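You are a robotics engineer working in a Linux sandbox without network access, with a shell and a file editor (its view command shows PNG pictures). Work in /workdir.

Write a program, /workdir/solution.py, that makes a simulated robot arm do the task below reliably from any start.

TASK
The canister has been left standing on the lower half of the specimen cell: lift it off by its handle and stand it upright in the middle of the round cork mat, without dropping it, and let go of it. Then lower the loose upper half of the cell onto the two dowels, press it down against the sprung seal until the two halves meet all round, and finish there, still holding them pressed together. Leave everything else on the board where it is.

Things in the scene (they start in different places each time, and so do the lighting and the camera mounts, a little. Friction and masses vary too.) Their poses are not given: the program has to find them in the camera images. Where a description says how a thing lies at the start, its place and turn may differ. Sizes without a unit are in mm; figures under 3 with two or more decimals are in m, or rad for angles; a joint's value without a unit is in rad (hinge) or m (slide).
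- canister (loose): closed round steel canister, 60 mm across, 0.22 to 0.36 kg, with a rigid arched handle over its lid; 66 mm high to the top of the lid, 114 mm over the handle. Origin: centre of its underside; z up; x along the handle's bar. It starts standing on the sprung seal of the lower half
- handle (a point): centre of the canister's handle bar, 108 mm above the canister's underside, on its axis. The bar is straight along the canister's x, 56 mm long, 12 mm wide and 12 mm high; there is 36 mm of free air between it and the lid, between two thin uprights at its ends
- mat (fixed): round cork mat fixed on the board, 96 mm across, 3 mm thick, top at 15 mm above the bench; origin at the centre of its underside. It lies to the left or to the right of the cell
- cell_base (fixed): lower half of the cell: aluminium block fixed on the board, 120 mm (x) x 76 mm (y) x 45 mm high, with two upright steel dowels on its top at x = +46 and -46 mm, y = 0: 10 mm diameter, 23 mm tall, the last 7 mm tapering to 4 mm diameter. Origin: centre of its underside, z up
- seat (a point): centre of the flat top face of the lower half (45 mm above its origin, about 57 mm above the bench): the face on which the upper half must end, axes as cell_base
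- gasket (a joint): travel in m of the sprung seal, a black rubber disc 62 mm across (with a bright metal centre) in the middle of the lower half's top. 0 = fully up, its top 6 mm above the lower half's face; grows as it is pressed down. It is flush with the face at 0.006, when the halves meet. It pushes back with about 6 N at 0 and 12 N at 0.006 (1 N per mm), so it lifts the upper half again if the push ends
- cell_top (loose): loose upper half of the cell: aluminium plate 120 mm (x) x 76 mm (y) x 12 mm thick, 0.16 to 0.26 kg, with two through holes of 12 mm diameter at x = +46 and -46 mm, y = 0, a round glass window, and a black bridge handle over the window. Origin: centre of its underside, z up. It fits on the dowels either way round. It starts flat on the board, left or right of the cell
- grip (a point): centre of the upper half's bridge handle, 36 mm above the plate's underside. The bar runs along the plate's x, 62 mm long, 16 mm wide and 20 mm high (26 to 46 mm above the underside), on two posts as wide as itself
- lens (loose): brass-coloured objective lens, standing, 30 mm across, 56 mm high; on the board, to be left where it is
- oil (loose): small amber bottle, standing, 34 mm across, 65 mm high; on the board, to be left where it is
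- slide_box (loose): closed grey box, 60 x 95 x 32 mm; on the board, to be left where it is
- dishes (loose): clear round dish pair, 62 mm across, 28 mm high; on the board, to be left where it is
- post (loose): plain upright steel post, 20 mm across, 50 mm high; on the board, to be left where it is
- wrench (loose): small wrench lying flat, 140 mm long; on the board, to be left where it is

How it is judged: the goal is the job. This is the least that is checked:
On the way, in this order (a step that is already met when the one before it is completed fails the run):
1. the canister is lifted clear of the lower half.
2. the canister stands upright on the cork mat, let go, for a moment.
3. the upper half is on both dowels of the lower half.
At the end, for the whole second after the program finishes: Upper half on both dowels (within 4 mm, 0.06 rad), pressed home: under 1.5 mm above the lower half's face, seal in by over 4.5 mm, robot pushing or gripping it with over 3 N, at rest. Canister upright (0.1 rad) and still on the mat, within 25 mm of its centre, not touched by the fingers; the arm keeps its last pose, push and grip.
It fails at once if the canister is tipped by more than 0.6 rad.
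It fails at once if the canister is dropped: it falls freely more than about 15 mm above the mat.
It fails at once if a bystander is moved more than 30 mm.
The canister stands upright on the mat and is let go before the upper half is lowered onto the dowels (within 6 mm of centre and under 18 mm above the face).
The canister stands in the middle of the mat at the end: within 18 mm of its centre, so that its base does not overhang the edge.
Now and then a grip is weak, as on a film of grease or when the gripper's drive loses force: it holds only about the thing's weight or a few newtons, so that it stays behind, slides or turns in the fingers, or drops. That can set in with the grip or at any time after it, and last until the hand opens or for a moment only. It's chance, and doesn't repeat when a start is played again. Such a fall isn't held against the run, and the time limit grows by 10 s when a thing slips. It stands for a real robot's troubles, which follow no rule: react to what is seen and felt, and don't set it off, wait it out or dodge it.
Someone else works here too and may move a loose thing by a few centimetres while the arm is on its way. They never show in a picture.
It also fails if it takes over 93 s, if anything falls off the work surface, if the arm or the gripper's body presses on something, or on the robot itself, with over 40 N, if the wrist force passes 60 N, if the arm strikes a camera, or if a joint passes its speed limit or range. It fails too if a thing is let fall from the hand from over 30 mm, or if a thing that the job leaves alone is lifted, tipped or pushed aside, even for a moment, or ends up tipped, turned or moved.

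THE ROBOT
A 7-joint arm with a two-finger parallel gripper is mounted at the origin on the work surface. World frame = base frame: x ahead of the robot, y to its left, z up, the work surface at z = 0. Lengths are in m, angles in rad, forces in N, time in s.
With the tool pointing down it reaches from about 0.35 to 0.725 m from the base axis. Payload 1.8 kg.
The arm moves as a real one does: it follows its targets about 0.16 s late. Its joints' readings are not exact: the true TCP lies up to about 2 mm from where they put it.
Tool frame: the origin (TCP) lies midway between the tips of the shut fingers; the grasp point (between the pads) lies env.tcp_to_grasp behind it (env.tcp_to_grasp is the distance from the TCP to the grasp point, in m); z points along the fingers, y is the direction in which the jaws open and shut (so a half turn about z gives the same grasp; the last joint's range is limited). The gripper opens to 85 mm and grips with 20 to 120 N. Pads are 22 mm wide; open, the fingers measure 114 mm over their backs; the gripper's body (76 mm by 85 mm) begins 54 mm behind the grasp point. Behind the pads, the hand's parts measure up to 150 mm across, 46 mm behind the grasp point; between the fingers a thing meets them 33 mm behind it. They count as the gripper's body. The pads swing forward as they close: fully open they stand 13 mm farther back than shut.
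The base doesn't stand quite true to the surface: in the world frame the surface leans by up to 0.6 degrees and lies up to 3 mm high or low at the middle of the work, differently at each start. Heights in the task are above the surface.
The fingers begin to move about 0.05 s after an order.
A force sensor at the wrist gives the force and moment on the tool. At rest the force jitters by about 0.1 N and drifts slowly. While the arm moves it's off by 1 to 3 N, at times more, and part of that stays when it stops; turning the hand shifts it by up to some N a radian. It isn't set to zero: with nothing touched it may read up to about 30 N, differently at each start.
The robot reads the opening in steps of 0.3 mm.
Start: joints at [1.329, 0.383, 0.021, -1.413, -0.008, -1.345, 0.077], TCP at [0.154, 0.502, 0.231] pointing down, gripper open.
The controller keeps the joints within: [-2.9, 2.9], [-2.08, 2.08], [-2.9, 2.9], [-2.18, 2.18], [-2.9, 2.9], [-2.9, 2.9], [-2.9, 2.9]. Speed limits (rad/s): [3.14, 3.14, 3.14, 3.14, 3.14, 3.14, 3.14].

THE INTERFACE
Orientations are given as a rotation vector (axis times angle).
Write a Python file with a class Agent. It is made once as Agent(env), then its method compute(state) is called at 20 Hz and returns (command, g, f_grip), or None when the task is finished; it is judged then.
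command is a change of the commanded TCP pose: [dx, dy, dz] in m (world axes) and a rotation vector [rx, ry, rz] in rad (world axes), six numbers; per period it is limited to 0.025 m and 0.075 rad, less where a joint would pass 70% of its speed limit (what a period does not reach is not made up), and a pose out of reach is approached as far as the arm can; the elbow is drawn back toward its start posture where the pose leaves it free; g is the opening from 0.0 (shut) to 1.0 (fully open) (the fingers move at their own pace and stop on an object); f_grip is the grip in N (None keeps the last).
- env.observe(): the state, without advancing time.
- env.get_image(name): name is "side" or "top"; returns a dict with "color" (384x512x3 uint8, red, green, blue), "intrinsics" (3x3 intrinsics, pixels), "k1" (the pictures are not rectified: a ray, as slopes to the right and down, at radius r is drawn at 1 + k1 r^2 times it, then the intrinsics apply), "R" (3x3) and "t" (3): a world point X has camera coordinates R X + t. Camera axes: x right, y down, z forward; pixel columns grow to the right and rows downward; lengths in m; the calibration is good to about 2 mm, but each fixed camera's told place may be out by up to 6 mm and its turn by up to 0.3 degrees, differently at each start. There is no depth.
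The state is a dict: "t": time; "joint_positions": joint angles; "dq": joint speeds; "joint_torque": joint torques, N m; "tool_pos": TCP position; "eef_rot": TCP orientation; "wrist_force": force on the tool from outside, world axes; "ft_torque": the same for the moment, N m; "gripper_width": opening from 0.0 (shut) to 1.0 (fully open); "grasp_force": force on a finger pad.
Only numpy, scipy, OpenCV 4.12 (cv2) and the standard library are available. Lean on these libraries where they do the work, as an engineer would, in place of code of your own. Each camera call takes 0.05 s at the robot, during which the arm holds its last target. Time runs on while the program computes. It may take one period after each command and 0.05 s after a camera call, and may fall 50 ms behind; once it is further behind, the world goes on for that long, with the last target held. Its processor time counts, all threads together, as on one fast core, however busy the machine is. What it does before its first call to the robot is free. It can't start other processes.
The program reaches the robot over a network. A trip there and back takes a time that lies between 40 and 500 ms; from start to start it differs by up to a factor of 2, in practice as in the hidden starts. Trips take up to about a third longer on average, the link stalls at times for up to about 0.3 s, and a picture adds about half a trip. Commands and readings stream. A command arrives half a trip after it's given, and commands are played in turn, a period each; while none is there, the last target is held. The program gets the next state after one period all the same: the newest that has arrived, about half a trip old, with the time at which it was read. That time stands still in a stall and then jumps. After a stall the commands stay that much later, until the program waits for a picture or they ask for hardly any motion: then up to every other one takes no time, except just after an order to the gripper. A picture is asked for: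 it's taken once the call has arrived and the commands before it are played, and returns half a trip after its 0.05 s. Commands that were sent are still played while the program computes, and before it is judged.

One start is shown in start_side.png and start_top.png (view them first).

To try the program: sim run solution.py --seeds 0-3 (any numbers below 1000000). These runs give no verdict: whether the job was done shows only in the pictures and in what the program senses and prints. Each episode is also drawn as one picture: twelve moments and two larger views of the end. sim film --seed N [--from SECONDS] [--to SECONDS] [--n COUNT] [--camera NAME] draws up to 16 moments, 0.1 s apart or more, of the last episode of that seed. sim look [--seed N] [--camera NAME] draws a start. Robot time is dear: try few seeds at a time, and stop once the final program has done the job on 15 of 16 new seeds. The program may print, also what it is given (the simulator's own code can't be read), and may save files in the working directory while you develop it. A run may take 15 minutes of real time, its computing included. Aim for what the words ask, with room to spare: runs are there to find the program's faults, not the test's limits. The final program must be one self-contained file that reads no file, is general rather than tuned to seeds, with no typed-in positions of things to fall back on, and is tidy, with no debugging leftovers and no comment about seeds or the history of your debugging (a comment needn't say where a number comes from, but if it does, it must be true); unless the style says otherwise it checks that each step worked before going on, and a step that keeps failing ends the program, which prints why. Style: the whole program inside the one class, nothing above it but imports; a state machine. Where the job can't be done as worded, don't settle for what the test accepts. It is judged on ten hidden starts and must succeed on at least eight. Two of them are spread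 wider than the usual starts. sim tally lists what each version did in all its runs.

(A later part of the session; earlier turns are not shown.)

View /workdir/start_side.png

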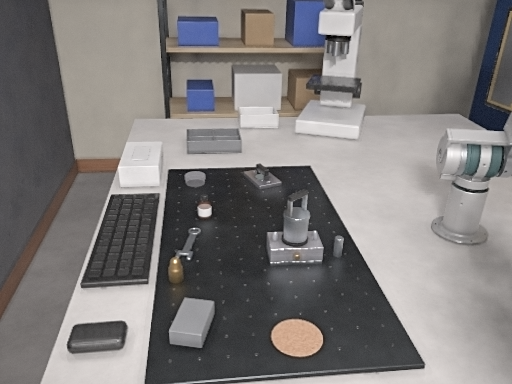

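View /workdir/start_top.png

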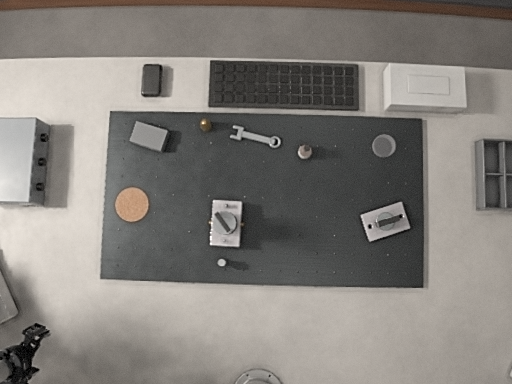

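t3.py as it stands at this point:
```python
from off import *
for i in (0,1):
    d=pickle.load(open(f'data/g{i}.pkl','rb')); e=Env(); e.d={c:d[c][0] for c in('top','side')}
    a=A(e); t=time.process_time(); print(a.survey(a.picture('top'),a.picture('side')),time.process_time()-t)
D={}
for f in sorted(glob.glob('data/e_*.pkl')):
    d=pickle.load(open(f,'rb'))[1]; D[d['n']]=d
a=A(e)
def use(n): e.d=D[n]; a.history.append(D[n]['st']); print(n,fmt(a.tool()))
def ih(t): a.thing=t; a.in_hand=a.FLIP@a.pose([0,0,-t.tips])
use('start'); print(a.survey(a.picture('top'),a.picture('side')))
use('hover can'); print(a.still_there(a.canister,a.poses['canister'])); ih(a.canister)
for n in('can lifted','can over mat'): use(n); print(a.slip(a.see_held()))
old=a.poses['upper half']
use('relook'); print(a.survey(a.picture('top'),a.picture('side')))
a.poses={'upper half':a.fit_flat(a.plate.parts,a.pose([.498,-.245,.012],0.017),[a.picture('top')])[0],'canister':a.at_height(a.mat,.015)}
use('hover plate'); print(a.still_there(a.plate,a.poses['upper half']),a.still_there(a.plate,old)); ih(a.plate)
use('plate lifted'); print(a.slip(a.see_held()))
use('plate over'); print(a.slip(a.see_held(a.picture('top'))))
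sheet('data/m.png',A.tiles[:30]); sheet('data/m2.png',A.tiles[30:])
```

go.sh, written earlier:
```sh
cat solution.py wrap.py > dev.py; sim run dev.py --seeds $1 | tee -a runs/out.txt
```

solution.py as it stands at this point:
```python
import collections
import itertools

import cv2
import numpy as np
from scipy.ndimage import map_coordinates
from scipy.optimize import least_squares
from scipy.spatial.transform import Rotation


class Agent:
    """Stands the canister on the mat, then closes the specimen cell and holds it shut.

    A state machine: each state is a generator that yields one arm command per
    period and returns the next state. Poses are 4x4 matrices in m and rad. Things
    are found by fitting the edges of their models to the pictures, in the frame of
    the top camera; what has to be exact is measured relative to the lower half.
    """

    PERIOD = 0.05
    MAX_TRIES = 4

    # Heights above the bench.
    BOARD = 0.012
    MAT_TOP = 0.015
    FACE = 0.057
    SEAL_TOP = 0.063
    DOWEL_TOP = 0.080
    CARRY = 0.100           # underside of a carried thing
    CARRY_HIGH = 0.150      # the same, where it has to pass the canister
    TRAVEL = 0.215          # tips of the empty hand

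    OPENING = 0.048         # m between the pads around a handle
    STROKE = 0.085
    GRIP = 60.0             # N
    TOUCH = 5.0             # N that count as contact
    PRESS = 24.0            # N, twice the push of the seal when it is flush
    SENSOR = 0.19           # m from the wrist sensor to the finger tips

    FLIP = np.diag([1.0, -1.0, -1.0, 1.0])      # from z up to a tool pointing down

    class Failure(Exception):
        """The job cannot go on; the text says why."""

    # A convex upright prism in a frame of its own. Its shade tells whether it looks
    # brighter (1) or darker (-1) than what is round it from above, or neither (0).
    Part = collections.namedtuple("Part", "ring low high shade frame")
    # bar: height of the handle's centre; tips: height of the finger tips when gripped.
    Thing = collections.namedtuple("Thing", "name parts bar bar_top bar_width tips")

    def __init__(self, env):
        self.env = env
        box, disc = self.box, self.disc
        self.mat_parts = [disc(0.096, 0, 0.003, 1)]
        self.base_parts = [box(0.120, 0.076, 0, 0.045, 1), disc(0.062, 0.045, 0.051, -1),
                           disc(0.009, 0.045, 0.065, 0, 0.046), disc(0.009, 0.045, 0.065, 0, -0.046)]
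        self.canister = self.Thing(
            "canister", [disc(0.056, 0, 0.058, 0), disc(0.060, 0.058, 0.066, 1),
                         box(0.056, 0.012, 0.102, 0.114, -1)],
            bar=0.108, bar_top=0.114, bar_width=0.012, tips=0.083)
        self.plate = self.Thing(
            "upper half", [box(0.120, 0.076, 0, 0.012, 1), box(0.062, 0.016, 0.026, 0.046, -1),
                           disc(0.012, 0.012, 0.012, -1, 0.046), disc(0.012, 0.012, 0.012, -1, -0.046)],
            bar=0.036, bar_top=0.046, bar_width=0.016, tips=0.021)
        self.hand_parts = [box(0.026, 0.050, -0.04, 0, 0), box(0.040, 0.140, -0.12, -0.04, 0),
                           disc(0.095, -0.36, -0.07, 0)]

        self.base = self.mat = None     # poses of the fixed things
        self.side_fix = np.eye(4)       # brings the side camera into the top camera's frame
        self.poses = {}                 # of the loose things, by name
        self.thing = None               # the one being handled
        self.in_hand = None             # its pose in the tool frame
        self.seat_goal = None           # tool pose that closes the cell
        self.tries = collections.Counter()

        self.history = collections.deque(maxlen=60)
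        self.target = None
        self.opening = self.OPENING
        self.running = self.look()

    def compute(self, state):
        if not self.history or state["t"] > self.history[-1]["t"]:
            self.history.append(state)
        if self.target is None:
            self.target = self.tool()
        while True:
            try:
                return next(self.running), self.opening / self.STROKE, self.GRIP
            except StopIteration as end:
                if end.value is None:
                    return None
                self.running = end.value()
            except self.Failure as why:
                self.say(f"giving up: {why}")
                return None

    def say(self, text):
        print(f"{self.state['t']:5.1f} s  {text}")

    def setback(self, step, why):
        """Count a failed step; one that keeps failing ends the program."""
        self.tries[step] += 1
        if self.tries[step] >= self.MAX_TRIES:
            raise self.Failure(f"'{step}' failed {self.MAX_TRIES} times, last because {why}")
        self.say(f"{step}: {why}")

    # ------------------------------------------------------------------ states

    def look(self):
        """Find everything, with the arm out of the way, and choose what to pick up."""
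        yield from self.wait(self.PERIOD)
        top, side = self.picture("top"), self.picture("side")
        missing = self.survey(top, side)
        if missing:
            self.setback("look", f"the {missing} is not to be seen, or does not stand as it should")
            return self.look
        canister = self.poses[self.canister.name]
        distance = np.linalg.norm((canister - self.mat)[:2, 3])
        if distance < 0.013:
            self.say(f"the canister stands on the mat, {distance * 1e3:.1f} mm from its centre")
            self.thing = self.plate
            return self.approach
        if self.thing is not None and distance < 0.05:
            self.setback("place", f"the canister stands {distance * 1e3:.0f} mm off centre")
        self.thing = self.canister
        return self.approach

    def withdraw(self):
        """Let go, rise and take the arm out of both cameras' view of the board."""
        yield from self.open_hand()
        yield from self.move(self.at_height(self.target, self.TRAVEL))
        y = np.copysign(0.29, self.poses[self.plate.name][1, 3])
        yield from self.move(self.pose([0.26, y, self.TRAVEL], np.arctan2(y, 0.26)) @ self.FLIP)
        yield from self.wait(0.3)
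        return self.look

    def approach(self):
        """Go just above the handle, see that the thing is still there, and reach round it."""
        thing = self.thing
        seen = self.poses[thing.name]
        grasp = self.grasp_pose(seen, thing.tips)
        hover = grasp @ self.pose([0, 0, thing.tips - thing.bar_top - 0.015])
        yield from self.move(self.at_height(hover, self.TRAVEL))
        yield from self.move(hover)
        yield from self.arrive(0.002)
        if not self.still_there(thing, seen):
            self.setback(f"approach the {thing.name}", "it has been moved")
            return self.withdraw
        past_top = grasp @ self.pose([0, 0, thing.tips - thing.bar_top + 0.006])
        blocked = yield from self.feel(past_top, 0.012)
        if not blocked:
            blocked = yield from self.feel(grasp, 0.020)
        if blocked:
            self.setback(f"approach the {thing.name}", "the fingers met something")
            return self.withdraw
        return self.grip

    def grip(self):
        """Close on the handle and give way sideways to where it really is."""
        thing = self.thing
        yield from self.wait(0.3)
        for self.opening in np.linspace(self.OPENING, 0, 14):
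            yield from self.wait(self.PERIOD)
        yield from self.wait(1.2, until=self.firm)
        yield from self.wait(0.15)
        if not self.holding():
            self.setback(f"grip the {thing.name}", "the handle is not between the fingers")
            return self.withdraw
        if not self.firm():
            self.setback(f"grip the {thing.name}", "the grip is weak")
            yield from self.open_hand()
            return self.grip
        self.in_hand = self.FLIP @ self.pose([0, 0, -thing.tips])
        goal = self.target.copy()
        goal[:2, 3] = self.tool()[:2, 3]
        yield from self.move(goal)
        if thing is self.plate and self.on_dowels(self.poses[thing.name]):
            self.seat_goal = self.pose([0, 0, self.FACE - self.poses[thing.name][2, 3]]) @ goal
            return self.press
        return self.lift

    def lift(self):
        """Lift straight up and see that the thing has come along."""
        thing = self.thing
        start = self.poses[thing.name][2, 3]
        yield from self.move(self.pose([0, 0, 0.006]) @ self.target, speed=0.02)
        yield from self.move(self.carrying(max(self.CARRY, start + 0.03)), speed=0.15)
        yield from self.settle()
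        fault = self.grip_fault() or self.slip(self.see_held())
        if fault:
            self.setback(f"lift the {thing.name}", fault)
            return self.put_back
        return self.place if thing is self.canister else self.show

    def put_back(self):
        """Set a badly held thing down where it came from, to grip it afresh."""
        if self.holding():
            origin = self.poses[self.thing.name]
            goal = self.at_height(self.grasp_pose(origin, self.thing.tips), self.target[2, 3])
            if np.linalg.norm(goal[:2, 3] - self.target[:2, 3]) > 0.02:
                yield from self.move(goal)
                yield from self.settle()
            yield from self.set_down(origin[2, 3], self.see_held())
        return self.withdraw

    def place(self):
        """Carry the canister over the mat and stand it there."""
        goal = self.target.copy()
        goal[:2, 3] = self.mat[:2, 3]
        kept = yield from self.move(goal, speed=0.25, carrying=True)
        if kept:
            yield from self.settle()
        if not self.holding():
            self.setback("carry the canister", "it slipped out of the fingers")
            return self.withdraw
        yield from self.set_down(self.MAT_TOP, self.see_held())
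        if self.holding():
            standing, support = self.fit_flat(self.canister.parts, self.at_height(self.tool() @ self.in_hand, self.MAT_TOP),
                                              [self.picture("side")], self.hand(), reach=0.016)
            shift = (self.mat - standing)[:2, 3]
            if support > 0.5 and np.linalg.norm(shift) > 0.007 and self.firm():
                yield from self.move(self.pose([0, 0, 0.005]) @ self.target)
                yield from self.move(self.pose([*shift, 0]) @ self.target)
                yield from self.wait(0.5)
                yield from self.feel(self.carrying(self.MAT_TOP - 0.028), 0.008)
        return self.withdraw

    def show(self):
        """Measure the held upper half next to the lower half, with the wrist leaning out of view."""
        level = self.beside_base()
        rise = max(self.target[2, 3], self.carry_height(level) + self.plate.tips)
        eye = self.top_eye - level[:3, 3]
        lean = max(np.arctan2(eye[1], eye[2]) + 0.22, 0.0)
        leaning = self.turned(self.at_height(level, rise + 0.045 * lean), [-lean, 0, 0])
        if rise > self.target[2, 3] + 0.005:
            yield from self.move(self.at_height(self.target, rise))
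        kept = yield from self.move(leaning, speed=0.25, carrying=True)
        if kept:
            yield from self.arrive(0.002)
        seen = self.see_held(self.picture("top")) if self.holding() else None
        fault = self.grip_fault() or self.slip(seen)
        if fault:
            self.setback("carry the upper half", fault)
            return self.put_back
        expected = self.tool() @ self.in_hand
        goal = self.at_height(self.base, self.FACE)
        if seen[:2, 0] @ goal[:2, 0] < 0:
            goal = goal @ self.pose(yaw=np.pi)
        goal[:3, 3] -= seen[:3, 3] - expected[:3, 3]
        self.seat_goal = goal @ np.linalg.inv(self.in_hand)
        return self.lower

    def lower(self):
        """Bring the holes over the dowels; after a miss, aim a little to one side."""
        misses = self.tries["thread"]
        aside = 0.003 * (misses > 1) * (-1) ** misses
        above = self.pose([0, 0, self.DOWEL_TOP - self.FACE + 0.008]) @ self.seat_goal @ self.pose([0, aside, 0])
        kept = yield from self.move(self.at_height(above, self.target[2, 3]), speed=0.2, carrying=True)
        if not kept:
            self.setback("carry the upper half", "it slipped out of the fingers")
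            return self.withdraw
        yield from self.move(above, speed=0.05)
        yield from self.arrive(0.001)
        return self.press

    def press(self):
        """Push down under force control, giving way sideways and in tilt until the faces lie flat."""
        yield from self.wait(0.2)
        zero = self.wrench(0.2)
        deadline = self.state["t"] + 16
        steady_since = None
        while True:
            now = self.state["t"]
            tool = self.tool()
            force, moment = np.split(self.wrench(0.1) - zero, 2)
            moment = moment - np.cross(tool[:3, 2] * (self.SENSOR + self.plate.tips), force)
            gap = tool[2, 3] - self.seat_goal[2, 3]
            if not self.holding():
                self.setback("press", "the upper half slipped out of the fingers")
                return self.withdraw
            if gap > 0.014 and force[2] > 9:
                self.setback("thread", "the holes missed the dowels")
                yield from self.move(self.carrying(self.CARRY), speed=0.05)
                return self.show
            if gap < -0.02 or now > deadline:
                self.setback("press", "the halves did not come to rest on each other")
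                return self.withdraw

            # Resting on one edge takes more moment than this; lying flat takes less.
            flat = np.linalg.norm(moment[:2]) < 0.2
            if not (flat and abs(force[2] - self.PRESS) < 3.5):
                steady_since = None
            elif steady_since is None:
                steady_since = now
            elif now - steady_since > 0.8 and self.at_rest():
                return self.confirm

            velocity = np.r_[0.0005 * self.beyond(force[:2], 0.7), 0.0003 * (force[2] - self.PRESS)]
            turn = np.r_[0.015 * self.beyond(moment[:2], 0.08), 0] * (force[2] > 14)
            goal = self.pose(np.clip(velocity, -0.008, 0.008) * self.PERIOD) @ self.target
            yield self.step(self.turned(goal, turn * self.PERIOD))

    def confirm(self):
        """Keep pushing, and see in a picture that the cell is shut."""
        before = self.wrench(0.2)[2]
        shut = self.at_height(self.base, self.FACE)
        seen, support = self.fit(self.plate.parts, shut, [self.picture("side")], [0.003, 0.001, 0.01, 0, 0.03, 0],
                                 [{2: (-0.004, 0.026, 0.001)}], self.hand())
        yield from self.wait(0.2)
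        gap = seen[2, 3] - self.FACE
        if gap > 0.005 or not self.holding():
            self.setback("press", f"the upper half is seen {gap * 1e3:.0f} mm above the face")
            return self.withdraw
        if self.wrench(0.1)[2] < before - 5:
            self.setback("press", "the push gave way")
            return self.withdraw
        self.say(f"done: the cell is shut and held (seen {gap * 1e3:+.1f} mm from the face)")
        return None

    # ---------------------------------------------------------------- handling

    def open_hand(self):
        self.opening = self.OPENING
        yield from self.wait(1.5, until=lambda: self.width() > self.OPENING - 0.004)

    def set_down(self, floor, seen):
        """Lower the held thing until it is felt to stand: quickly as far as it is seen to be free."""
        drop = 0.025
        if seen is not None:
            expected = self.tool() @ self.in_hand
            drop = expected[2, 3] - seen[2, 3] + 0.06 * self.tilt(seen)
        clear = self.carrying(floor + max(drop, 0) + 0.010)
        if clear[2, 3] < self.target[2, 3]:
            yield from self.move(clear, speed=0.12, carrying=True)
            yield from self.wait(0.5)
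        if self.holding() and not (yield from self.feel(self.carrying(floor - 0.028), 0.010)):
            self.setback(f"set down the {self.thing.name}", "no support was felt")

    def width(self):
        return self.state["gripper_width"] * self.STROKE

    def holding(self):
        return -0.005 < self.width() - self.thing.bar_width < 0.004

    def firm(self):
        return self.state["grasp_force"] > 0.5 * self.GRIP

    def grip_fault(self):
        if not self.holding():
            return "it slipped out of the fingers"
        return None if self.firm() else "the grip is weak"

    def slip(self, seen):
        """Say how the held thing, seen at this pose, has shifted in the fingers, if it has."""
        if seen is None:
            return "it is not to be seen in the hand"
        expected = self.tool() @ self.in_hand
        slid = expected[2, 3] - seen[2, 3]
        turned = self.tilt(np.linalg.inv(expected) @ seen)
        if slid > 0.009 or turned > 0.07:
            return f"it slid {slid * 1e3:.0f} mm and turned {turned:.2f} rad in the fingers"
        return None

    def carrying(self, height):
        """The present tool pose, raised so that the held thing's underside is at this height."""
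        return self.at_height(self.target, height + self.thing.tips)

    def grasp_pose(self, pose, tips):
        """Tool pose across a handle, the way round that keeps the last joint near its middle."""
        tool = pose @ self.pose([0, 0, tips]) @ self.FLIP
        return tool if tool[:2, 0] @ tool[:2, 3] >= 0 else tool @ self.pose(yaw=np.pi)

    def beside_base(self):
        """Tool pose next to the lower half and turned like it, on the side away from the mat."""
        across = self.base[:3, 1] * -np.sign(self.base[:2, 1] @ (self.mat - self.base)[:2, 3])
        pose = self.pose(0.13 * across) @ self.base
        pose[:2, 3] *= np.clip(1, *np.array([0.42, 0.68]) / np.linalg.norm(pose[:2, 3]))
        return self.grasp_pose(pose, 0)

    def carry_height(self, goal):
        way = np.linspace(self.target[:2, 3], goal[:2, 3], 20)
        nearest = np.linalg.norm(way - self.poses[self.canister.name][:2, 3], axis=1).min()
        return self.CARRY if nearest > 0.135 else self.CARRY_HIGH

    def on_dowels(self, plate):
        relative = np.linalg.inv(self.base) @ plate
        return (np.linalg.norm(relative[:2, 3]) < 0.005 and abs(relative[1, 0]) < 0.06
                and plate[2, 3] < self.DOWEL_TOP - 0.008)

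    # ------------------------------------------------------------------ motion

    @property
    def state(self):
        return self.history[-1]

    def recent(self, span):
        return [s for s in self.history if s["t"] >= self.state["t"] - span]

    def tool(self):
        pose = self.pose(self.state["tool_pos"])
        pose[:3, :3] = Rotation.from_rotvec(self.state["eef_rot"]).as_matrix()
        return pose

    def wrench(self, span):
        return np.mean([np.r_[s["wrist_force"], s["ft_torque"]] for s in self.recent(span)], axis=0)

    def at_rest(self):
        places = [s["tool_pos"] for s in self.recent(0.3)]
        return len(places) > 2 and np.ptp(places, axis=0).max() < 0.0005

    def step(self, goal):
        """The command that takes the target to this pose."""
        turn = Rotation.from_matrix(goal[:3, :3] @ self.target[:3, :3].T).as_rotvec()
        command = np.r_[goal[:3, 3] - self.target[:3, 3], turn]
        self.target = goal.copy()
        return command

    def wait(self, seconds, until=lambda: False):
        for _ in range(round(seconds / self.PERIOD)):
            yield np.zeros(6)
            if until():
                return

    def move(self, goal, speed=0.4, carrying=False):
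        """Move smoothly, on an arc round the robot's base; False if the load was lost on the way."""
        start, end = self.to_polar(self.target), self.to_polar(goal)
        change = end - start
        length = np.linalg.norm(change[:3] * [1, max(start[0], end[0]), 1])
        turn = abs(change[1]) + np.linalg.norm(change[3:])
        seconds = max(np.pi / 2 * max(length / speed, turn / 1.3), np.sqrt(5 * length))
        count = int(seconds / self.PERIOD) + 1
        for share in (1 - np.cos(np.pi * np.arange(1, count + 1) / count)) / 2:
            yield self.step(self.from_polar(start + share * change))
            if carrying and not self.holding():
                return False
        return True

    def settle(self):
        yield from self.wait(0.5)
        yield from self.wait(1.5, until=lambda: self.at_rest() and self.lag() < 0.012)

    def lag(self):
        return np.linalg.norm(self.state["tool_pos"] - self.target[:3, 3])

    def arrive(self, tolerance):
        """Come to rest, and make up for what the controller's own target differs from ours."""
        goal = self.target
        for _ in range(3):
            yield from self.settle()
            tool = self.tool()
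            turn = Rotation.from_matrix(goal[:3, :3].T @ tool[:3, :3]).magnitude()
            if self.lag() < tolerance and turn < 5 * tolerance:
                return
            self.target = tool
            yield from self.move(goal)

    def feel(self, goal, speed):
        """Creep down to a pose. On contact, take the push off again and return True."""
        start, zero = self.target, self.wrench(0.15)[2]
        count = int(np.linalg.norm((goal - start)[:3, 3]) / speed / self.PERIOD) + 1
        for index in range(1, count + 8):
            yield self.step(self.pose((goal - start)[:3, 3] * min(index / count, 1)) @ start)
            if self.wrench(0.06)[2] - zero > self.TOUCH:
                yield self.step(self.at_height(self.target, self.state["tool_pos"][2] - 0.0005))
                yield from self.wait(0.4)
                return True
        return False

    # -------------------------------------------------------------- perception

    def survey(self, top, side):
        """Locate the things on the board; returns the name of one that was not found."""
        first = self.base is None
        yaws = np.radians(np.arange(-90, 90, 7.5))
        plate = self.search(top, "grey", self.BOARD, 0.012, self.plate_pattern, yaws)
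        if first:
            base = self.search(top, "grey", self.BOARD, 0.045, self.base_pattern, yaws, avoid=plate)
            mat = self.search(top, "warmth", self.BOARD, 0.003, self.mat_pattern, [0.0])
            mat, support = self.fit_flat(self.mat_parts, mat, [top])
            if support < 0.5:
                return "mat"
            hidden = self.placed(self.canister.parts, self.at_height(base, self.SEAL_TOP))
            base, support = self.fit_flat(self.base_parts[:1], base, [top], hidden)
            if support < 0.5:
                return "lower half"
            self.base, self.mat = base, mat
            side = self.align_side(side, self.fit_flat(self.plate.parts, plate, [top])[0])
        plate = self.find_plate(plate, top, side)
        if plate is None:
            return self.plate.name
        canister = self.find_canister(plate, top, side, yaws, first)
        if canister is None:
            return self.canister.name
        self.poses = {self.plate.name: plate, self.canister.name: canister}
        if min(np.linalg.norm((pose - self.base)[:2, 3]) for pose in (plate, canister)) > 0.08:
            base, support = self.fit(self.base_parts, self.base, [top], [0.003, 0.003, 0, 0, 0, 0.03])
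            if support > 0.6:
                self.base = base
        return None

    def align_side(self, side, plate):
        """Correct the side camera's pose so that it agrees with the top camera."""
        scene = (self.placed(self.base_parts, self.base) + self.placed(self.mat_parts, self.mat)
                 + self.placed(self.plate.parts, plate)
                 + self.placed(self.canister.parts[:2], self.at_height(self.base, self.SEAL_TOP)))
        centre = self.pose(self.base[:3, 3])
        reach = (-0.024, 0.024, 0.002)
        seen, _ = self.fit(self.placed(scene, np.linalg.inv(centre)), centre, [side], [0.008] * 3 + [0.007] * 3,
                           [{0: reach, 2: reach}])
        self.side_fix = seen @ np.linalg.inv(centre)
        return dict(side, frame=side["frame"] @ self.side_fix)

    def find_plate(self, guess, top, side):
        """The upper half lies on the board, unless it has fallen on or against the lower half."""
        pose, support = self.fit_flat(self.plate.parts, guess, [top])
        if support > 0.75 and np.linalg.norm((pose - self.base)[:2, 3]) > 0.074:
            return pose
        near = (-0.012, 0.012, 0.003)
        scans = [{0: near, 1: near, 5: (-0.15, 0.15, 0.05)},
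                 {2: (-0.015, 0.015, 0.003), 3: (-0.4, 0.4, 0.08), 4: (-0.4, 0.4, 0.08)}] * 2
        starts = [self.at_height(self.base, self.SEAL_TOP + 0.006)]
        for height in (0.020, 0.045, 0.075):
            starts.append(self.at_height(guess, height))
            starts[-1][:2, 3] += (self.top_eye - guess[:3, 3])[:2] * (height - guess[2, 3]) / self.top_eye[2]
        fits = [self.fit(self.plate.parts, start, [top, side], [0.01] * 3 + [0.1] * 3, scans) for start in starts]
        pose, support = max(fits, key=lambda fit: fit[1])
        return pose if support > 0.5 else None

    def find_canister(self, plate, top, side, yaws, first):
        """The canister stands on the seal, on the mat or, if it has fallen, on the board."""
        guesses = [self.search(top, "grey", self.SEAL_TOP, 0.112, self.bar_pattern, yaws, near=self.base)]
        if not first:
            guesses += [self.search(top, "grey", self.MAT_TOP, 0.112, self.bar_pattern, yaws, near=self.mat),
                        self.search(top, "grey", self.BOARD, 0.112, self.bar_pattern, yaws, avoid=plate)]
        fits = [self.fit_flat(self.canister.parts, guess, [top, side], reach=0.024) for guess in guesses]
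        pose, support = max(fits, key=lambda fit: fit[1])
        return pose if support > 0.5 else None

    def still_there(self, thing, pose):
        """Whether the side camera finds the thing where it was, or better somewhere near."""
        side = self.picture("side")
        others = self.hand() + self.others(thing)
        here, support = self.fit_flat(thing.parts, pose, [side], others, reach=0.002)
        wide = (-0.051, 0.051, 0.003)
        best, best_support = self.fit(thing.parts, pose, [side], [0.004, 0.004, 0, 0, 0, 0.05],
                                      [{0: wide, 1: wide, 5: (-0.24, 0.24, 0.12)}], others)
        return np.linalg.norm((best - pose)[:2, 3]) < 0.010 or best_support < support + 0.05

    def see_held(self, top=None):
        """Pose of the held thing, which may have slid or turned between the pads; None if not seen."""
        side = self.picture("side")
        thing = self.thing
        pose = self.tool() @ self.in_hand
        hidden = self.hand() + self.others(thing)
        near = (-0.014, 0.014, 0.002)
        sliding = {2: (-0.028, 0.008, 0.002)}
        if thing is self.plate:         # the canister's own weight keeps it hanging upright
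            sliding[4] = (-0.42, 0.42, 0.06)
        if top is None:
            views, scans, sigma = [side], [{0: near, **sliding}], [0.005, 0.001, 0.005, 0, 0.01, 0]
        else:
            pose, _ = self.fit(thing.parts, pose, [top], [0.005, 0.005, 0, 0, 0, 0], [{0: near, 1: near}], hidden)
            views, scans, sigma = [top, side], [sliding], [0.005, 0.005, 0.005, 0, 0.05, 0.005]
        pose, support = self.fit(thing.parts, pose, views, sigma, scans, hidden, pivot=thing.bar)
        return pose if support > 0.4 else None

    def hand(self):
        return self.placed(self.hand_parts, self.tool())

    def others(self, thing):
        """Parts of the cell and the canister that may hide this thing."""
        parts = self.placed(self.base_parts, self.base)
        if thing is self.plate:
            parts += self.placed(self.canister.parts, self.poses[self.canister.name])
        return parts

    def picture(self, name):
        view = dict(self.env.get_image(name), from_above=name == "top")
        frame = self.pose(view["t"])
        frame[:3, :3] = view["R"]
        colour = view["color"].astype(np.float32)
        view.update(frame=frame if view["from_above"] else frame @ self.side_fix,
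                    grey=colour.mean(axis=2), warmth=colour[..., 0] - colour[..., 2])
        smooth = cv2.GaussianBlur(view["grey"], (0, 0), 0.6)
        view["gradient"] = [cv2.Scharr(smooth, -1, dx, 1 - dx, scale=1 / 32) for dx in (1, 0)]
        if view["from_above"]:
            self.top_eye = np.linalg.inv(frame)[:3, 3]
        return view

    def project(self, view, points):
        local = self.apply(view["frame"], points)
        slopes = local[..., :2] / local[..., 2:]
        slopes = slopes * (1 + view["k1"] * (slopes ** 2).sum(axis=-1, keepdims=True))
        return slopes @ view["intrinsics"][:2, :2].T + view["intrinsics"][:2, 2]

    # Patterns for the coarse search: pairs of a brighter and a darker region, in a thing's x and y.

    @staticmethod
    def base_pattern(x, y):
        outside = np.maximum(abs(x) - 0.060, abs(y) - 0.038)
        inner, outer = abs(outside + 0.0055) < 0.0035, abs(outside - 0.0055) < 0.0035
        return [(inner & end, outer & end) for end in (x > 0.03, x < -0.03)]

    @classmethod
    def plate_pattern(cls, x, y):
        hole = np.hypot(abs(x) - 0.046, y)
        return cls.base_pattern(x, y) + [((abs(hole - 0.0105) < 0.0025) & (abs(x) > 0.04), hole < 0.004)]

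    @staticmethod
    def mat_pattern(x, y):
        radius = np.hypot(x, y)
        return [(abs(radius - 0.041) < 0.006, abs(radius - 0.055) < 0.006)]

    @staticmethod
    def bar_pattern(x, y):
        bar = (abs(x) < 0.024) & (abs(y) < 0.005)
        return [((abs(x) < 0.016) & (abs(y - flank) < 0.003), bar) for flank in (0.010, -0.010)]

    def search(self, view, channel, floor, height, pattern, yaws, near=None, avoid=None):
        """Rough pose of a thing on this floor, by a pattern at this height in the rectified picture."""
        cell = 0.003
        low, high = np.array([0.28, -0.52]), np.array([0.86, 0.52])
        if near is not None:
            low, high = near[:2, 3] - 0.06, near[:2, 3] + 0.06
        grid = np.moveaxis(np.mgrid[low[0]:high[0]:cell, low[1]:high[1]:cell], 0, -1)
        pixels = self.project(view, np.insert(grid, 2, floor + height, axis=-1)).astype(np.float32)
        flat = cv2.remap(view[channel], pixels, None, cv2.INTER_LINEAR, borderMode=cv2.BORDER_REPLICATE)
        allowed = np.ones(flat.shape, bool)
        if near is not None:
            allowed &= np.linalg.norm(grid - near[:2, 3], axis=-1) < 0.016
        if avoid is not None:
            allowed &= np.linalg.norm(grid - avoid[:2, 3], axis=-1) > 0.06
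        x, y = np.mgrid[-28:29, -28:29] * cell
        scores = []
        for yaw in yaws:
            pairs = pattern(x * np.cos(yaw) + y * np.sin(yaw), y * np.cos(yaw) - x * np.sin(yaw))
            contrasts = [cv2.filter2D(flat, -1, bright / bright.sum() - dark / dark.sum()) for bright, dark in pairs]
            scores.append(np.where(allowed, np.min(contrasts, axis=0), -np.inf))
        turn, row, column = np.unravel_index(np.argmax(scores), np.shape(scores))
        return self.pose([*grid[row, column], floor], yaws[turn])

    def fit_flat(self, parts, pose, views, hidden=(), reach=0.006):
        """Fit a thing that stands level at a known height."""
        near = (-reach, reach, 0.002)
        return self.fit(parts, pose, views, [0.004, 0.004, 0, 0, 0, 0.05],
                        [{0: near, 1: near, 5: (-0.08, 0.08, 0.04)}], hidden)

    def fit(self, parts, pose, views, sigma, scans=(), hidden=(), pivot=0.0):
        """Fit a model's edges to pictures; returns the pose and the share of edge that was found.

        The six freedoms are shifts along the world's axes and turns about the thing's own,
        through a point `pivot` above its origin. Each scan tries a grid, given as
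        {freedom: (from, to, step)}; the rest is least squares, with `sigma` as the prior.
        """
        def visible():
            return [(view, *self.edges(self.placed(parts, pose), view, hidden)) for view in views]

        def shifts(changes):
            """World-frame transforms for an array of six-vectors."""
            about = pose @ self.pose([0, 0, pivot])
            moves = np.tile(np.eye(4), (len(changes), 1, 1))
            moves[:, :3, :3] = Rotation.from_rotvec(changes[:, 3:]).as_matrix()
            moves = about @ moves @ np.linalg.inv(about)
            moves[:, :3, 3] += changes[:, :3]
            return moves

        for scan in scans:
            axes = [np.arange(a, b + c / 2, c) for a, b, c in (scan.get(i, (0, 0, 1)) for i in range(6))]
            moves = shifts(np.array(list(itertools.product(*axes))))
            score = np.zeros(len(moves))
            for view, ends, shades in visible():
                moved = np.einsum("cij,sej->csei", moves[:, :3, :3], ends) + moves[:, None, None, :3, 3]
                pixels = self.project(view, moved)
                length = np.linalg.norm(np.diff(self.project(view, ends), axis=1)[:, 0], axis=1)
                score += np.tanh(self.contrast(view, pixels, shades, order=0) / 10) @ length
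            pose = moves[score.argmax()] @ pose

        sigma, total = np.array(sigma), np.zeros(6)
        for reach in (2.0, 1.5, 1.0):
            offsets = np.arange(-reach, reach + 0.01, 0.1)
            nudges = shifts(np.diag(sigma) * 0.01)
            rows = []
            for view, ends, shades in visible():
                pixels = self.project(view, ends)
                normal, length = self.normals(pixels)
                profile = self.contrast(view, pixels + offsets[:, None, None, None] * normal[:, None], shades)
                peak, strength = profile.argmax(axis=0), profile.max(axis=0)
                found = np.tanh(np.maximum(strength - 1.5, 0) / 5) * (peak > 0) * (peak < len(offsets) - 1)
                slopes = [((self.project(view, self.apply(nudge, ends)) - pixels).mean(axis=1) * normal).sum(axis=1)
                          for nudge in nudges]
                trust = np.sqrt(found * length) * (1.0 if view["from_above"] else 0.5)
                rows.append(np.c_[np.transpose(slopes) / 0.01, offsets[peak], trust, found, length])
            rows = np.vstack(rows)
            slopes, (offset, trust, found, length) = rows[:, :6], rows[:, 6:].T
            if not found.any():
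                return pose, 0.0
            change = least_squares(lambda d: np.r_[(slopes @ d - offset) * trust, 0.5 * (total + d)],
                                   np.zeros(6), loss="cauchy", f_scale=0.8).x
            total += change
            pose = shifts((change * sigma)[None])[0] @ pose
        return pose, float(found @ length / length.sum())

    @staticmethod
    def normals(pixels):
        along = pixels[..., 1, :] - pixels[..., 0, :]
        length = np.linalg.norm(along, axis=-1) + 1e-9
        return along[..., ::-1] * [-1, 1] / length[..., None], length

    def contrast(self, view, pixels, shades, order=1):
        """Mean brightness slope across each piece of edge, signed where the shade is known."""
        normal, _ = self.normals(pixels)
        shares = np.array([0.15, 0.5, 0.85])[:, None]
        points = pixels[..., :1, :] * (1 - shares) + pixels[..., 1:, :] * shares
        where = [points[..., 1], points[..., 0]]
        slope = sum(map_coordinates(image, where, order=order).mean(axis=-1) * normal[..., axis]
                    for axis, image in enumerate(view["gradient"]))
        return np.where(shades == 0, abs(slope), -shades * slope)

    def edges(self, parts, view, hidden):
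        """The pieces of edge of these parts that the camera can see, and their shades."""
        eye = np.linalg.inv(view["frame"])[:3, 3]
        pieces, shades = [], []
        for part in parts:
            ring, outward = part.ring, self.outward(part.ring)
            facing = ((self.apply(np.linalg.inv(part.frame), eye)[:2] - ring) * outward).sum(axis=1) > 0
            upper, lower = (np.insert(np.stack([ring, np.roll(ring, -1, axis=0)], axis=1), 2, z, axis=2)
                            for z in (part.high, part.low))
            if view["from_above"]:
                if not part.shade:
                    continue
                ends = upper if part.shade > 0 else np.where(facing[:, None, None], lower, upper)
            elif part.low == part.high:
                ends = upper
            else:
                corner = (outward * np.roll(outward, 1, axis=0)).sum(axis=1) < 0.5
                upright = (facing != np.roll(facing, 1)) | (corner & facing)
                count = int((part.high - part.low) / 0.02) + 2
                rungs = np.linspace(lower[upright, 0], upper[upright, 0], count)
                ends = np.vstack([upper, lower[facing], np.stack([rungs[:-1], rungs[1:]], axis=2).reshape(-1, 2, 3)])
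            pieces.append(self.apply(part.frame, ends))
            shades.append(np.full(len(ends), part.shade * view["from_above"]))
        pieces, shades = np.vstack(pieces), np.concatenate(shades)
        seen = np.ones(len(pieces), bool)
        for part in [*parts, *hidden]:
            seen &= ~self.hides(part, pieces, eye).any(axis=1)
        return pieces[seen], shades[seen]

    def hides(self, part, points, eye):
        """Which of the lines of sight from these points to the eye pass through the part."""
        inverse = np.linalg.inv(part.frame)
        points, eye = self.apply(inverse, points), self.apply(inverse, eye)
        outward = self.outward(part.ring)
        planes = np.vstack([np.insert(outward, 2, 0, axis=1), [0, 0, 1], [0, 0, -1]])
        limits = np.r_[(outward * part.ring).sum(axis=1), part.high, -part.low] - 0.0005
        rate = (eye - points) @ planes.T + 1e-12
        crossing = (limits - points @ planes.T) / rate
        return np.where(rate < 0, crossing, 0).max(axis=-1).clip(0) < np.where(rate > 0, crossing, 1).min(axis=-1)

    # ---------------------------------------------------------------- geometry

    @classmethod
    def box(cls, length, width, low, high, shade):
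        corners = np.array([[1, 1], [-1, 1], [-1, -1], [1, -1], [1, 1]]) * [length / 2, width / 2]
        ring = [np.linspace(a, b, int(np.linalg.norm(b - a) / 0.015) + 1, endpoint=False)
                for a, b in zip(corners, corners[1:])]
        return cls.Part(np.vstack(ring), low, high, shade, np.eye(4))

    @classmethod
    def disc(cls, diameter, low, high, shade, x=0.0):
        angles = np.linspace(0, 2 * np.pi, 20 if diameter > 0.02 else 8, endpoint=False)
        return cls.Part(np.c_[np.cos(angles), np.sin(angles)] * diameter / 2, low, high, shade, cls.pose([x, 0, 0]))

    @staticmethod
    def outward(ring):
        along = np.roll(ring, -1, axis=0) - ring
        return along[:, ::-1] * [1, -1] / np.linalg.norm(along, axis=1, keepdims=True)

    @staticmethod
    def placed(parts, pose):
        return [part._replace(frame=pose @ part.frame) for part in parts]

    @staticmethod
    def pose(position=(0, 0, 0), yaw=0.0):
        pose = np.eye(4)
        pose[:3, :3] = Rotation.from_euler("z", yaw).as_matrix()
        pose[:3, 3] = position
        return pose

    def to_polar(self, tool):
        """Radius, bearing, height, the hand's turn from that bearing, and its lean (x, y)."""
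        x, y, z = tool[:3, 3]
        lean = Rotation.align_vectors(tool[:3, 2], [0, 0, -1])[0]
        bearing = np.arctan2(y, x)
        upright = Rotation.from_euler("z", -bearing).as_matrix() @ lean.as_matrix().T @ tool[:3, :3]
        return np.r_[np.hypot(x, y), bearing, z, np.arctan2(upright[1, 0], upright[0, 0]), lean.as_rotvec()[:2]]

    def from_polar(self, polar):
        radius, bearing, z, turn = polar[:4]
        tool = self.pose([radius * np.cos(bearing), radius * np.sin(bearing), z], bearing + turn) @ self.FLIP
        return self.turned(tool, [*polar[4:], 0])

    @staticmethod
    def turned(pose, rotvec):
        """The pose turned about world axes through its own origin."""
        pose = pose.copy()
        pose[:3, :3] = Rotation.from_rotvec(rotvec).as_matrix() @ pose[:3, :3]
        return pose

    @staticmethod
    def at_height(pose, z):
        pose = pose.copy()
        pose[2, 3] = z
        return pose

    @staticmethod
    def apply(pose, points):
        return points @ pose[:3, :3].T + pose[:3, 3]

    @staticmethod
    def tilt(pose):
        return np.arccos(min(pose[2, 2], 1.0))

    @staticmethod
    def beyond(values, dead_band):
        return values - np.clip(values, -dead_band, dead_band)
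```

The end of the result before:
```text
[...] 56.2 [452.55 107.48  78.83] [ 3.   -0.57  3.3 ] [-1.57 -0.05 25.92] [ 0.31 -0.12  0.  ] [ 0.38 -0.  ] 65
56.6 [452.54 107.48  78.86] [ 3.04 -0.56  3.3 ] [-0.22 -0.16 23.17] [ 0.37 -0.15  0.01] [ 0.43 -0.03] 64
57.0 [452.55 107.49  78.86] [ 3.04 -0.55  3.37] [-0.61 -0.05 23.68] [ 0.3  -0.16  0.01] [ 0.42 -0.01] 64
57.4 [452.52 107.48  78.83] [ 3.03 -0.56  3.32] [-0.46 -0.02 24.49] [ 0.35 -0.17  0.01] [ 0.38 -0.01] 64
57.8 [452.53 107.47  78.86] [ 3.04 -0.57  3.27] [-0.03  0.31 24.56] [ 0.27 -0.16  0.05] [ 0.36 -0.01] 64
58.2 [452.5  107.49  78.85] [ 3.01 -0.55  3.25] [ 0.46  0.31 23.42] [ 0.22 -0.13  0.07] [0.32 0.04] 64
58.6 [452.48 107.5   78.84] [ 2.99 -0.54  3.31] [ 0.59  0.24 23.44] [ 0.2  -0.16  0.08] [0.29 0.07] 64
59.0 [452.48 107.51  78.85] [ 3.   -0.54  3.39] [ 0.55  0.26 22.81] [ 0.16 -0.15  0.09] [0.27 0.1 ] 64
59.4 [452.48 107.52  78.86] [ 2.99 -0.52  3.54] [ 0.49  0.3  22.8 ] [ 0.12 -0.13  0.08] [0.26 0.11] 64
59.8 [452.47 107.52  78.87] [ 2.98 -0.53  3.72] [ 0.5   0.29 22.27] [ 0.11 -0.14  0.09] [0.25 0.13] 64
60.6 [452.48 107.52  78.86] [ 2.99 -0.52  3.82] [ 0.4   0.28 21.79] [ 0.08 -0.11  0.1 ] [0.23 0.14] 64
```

```bash
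cd /workdir; cat > ed.py <<'E'
s=open('solution.py').read()
def rep(a,b,n=1):
    global s
    assert s.count(a)==n,(a,s.count(a)); s=s.replace(a,b)
def cut(a,b,new):
    global s
    i=s.index(a); j=s.index(b,i); s=s[:i]+new+s[j:]
def save(): open('solution.py','w').write(s)
E
python3 - <<'E'
from ed import *
cut("        seconds = max(np.pi / 2","            yield self.step(self.from_polar",'''        cruise = np.ones(int(max(length / speed, turn / 1.3) / self.PERIOD) + 1)
        ramp = np.hanning(int(min(0.75, np.sqrt(5 * length) + 0.5 * turn) / self.PERIOD) + 3)[1:-1]
        progress = np.convolve(cruise, ramp).cumsum()
        for share in progress / progress[-1]:
''')
rep("speed=0.4,","speed=0.45,")
rep("        yield from self.wait(0.3)\n        for self.opening in np.linspace(self.OPENING, 0, 14)","        for self.opening in np.linspace(self.OPENING, 0, 14)")
rep("TOUCH = 5.0 ","TOUCH = 4.0 ")
rep("self.carrying(floor - 0.028), 0.010","self.carrying(floor - 0.028), 0.009")
rep("max(drop, 0) + 0.010","max(drop, 0) + 0.009")
rep("np.linalg.norm(shift) > 0.007","np.linalg.norm(shift) > 0.006")
rep("if slid > 0.009 or","if slid > 0.011 or")
rep("flat = np.linalg.norm(moment[:2]) < 0.2","flat = np.all(abs(moment @ tool[:3, :2]) < [0.3, 0.4])")
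rep("abs(force[2] - self.PRESS) < 3.5","abs(force[2] - self.PRESS) < 4")
rep("now - steady_since > 0.8","now - steady_since > 0.6")
rep("0.0005 * self.beyond","0.0007 * self.beyond")
rep("self.FACE + 0.008","self.FACE + 0.007")
rep("disc(0.095, -0.36, -0.07, 0)]","disc(0.088, -0.19, -0.07, 0), disc(0.075, -0.36, -0.19, 0)]")
cut("            moves = shifts(np.array(list(itertools","        sigma, total =",'''            changes = np.array(list(itertools.product(*axes)))
            moves = shifts(changes)
            score = np.zeros(len(moves))
            for view, ends, shades in visible():
                normal, length = self.normals(self.project(view, ends))
                middles = ends.mean(axis=1) @ moves[:, :3, :3].transpose(0, 2, 1) + moves[:, None, :3, 3]
                points = self.project(view, middles)[:, :, None]
                score += np.tanh(self.contrast(view, points, normal, shades, order=0) / 10) @ length
            remoteness = (abs(changes) / (abs(changes).max(axis=0) + 1e-9)).max(axis=1)
            pose = moves[np.argmax(score * (1 - 0.1 * remoteness))] @ pose

''')
rep('''                profile = self.contrast(view, pixels + offsets[:, None, None, None] * normal[:, None], shades)
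''','''                points = np.linspace(pixels[:, 0], pixels[:, 1], 7, axis=1)[:, 1::2]
                profile = self.contrast(view, points + offsets[:, None, None, None] * normal[:, None], normal, shades)
''')
cut("    def contrast(","        where = [",'''    @staticmethod
    def contrast(view, points, normal, shades, order=1):
        """Brightness slope across each piece of edge, averaged over its points; signed where the shade is known."""
''')
rep("[top, side], [sliding], [0.005","[top, side], [{0: (-0.004, 0.004, 0.002), **sliding}], [0.005")
rep('''        if self.holding():
            standing, support = self.fit_flat(self.canister.parts, self.at_height(self.tool() @ self.in_hand, self.MAT_TOP),
                                              [self.picture("side")], self.hand(), reach=0.016)
''','''        if self.holding():
            expected = self.at_height(self.tool() @ self.in_hand, self.MAT_TOP)
            standing, support = self.fit_flat(self.canister.parts, expected, [self.picture("side")],
                                              self.hand(), reach=0.016)
''')
save()
E
python3 t3.py | cut -c1-170; sh go.sh 2-7
```

```text
   fit 0 1 ['top'] [439. 296.  12.] [0. 0. 0.] -> [440.  296.2  12. ] [ 0.  0. -0.] sup 1.00 0.01s
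   fit 1 1 ['top'] [ 643. -124.   12.] [  0.    0.  -22.5] -> [ 644.5 -121.4   12. ] [  0.    0.  -25.1] sup 1.00 0.01s
   fit 2 4 ['top'] [ 496. -265.   12.] [ 0.  0. 45.] -> [ 495.5 -264.5   12. ] [ 0.   0.  41.3] sup 0.94 0.01s
   fit 3 11 ['side'] [ 644.5 -121.4   12. ] [0. 0. 0.] -> [ 639.5 -122.    10.1] [0.6 0.2 0.1] sup 0.71 0.04s
   fit 4 4 ['top'] [ 496. -265.   12.] [ 0.  0. 45.] -> [ 495.5 -264.5   12. ] [ 0.   0.  41.3] sup 0.94 0.01s
   fit 5 3 ['top', 'side'] [ 656.5 -121.4   63. ] [ 0.   0.  -7.5] -> [ 645.8 -121.3   63. ] [ 0.   0.  -2.4] sup 0.64 0.05s
None 0.58927825
   fit 7 1 ['top'] [ 568. -310.   12.] [0. 0. 0.] -> [ 568.  -309.6   12. ] [ 0.  0. -0.] sup 1.00 0.01s
   fit 8 1 ['top'] [454. 119.  12.] [ 0.   0.  22.5] -> [452.9 117.7  12. ] [ 0.   0.  22.8] sup 1.00 0.01s
   fit 9 4 ['top'] [601. 332.  12.] [0. 0. 0.] -> [600.9 331.5  12. ] [ 0.   0.  -3.5] sup 0.96 0.01s
   fit 10 11 ['side'] [452.9 117.7  12. ] [0. 0. 0.] -> [457.4 111.3  12.4] [-0.1  0.1 -0.1] sup 0.68 0.04s
   fit 11 4 ['top'] [601. 332.  12.] [0. 0. 0.] -> [600.9 331.5  12. ] [ 0.   0.  -3.5] sup 0.96 0.01s
   fit 12 3 ['top', 'side'] [449.9 114.7  63. ] [ 0.  0. 15.] -> [452.8 116.3  63. ] [ 0.   0.  16.4] sup 0.69 0.04s
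None 0.5510219060000001
start [149.3 502.7 226.4] [-179.3    0.4   72.9]
   fit 14 1 ['top'] [532. 236.  12.] [0. 0. 0.] -> [532.1 235.3  12. ] [ 0.  0. -0.] sup 1.00 0.01s
   fit 15 1 ['top'] [511. -22.  12.] [0.  0.  7.5] -> [511.6 -21.9  12. ] [0.  0.  4.3] sup 1.00 0.01s
   fit 16 4 ['top'] [ 511. -265.   12.] [0. 0. 0.] -> [ 510.5 -267.    12. ] [0.  0.  0.4] sup 0.91 0.01s
   fit 17 11 ['side'] [511.6 -21.9  12. ] [0. 0. 0.] -> [511.4 -12.5  15.9] [-0.1 -1.5  0. ] sup 0.71 0.04s
   fit 18 4 ['top'] [ 511. -265.   12.] [0. 0. 0.] -> [ 510.5 -267.    12. ] [0.  0.  0.4] sup 0.91 0.01s
   fit 19 3 ['top', 'side'] [505.6 -21.9  63. ] [  0.    0.  -22.5] -> [510.4 -23.4  63. ] [  0.    0.  -21.9] sup 0.64 0.05s
None
hover can [510.7 -24.5 234.9] [179.4  -0.4 -17.9]
   fit 21 3 ['side'] [510.4 -23.4  63. ] [  0.    0.  -21.9] -> [510.  -24.9  63. ] [  0.    0.  -20.2] sup 0.70 0.02s
   fit 22 3 ['side'] [510.4 -23.4  63. ] [  0.    0.  -21.9] -> [510.  -24.9  63. ] [  0.    0.  -20.5] sup 0.69 0.07s
True
can lifted [511.4 -24.5 195.4] [179.4  -0.5 -17.9]
   fit 23 3 ['side'] [511.8 -25.6 112.4] [ -0.6  -0.5 -17.9] -> [511.4 -25.1 104.7] [ -0.6   0.4 -17.9] sup 0.78 0.02s
None
can over mat [536.6 235.6 194.9] [179.4  -0.5  72. ]
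   fit 24 3 ['side'] [537.6 236.  111.9] [-0.6 -0.5 72. ] -> [541.7 233.  108. ] [-0.6  1.1 72. ] sup 0.63 0.02s
None
relook [536.8 235.3 204.9] [179.4  -0.4  72. ]
   fit 25 4 ['top'] [ 499. -244.   12.] [0. 0. 0.] -> [ 497.9 -245.1   12. ] [0.  0.  0.7] sup 0.98 0.01s
   fit 26 3 ['top', 'side'] [520.6 -18.9  63. ] [  0.   0. -90.] -> [517.5 -10.5  63. ] [  0.   0. -91.] sup 0.37 0.05s
   fit 28 3 ['top', 'side'] [535.1 226.3  15. ] [ 0.  0. 75.] -> [535.5 227.2  15. ] [ 0.   0.  71.7] sup 0.62 0.05s
   fit 30 3 ['top', 'side'] [355. 320.  12.] [  0.    0.  -52.5] -> [364.8 309.9  12. ] [  0.   0. -57.] sup 0.16 0.05s
   fit 32 4 ['top'] [511.6 -21.9  12. ] [0.  0.  4.3] -> [511.5 -22.1  12. ] [0.  0.  4.3] sup 1.00 0.01s
None
   fit 33 4 ['top'] [ 498. -245.   12.] [0. 0. 1.] -> [ 497.9 -245.1   12. ] [0.  0.  0.6] sup 0.98 0.01s
hover plate [ 501.7 -245.5   94.7] [179.4  -0.4   1.1]
   fit 34 4 ['side'] [ 497.9 -245.1   12. ] [0.  0.  0.6] -> [ 497.8 -245.3   12. ] [0. 0. 1.] sup 0.67 0.02s
   fit 35 4 ['side'] [ 497.9 -245.1   12. ] [0.  0.  0.6] -> [ 497.8 -245.8   12. ] [0.  0.  1.3] sup 0.70 0.12s
   fit 36 4 ['side'] [ 510.5 -267.    12. ] [0.  0.  0.4] -> [ 514.2 -270.5   12. ] [ 0.   0.  -0.8] sup 0.24 0.08s
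   fit 37 4 ['side'] [ 510.5 -267.    12. ] [0.  0.  0.4] -> [ 497.8 -245.5   12. ] [0. 0. 1.] sup 0.69 0.27s
True False
plate lifted [ 502.  -245.6  135.1] [179.4  -0.5   1.1]
   fit 38 4 ['side'] [ 502.2 -245.9  114.1] [-0.6 -0.5  1.1] -> [ 501.6 -245.9  111.4] [-0.6 -0.1  1.1] sup 0.77 0.19s
None
plate over [515.6 -21.6 134.8] [179.4  -0.4   4.1]
   fit 39 4 ['top'] [515.8 -21.8 113.8] [-0.6 -0.4  4.1] -> [509.5 -26.5 113.8] [-0.6 -0.4  4.1] sup 0.66 0.06s
   fit 40 4 ['top', 'side'] [509.5 -26.5 113.8] [-0.6 -0.4  4.1] -> [513.9 -26.5 109. ] [-0.6  0.8  3.7] sup 0.69 0.07s
None
seed 2: ran (66.04 s, 1.95 s of it while the program computed)
  peaks (forces smoothed over 0.04 s; joint_speed as a share of its limit): {'wrist_N': 28.92, 'joint_speed': 0.3}; upsets: ['cell_top was moved 19 mm at 30.4 s']
  printed:
    log runs/2266308178.pkl
      0.0 s  > approach
     10.3 s  > grip
     11.6 s  > lift
     13.4 s  > place
     21.5 s  > withdraw
     26.7 s  > look
     26.8 s  the canister stands on the mat, 6.1 mm from its centre
     26.8 s  > approach
     31.7 s  approach the upper half: it has been moved
     31.7 s  > withdraw
     35.0 s  > look
     35.0 s  the canister stands on the mat, 6.1 mm from its centre
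     35.0 s  > approach
     44.1 s  > grip
     45.2 s  > lift
     47.5 s  > show
     50.1 s  > lower
     53.9 s  > press
     63.9 s  > confirm
     64.5 s  done: the cell is shut and held (seen -2.6 mm from the face)
    END tool-goal [-0.2 -0.8 -2. ] rot [ 0.1  -0.03 -0.07] base [ 0.53  -0.014]
seed 3: ran (54.28 s, 1.35 s of it while the program computed)
  peaks (forces smoothed over 0.04 s; joint_speed as a share of its limit): {'wrist_N': 25.58, 'joint_speed': 0.27}; upsets: ['cell_top was moved 25 mm at 5.8 s']
  printed:
    log runs/2266305698.pkl
      0.0 s  > approach
     10.3 s  > grip
     11.5 s  > lift
     13.3 s  > place
     21.8 s  > withdraw
     26.6 s  > look
     26.7 s  the canister stands on the mat, 5.1 mm from its centre
     26.7 s  > approach
     35.4 s  > grip
     36.4 s  > lift
     38.7 s  > show
     41.2 s  > lower
     45.2 s  > press
     52.1 s  > confirm
     52.7 s  done: the cell is shut and held (seen -1.0 mm from the face)
    END tool-goal [ 0.2 -1.2 -2.4] rot [-0.05 -0.32  0.  ] base [ 0.511 -0.022]
seed 4: ran (55.13 s, 1.27 s of it while the program computed)
  peaks (forces smoothed over 0.04 s; joint_speed as a share of its limit): {'wrist_N': 27.25, 'joint_speed': 0.34}
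  printed:
    log runs/2266270847.pkl
      0.0 s  > approach
     10.8 s  > grip
     12.1 s  > lift
     13.9 s  > place
     20.9 s  > withdraw
     25.3 s  > look
     25.3 s  the canister stands on the mat, 3.7 mm from its centre
     25.3 s  > approach
     34.6 s  > grip
     35.7 s  > lift
     38.1 s  > show
     41.3 s  > lower
     46.0 s  > press
     53.0 s  > confirm
     53.6 s  done: the cell is shut and held (seen -1.5 mm from the face)
    END tool-goal [ 0.6  0.  -2.8] rot [-0.3  -0.03  0.09] base [ 0.507 -0.058]
seed 5: ran (59.76 s, 1.27 s of it while the program computed)
  peaks (forces smoothed over 0.04 s; joint_speed as a share of its limit): {'wrist_N': 31.39, 'joint_speed': 0.31}
  printed:
    log runs/2266263422.pkl
      0.0 s  > approach
     10.7 s  > grip
     11.9 s  > lift
     13.8 s  > place
     21.8 s  > withdraw
     27.3 s  > look
     27.3 s  the canister stands on the mat, 1.1 mm from its centre
     27.3 s  > approach
     36.4 s  > grip
     37.6 s  > lift
     39.9 s  > show
     44.1 s  > lower
     47.8 s  > press
     57.6 s  > confirm
     58.2 s  done: the cell is shut and held (seen -0.9 mm from the face)
    END tool-goal [-0.1 -0.1 -0.5] rot [ 0.22 -0.26  0.01] base [0.445 0.125]
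seed 6: ran (58.39 s, 1.18 s of it while the program computed)
  peaks (forces smoothed over 0.04 s; joint_speed as a share of its limit): {'wrist_N': 30.3, 'joint_speed': 0.26}
  printed:
    log runs/2309246349.pkl
      0.0 s  > approach
     10.4 s  > grip
     11.7 s  > lift
     13.6 s  > place
     22.4 s  > withdraw
     27.8 s  > look
     27.8 s  the canister stands on the mat, 2.1 mm from its centre
     27.8 s  > approach
     36.3 s  > grip
     37.5 s  > lift
     39.8 s  > show
     42.3 s  > lower
     46.4 s  > press
     56.2 s  > confirm
     56.8 s  done: the cell is shut and held (seen -1.6 mm from the face)
    END tool-goal [-0.  -0.  -1.1] rot [0.04 0.04 0.09] base [ 0.527 -0.132]
seed 7: ran (56.93 s, 1.35 s of it while the program computed)
  peaks (forces smoothed over 0.04 s; joint_speed as a share of its limit): {'wrist_N': 26.65, 'joint_speed': 0.26}
  printed:
    log runs/2309146739.pkl
      0.0 s  > approach
     10.3 s  > grip
     11.3 s  > lift
     13.3 s  > place
     21.8 s  > withdraw
     26.4 s  > look
     26.4 s  the canister stands on the mat, 1.2 mm from its centre
     26.4 s  > approach
     35.2 s  > grip
     36.2 s  > lift
     38.4 s  > show
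     41.5 s  > lower
     45.0 s  > press
     54.8 s  > confirm
     55.4 s  done: the cell is shut and held (seen -0.5 mm from the face)
    END tool-goal [ 0.  -0.1 -3.6] rot [ 0.15 -0.28  0.01] base [0.548 0.025]
seed 2 drawn, picture: /workdir/pics/film_12_2.png
seed 3 drawn, picture: /workdir/pics/film_12_3.png
seed 4 drawn, picture: /workdir/pics/film_12_4.png
seed 5 drawn, picture: /workdir/pics/film_12_5.png
seed 6 drawn, picture: /workdir/pics/film_12_6.png
seed 7 drawn, picture: /workdir/pics/film_12_7.png
6 run
```

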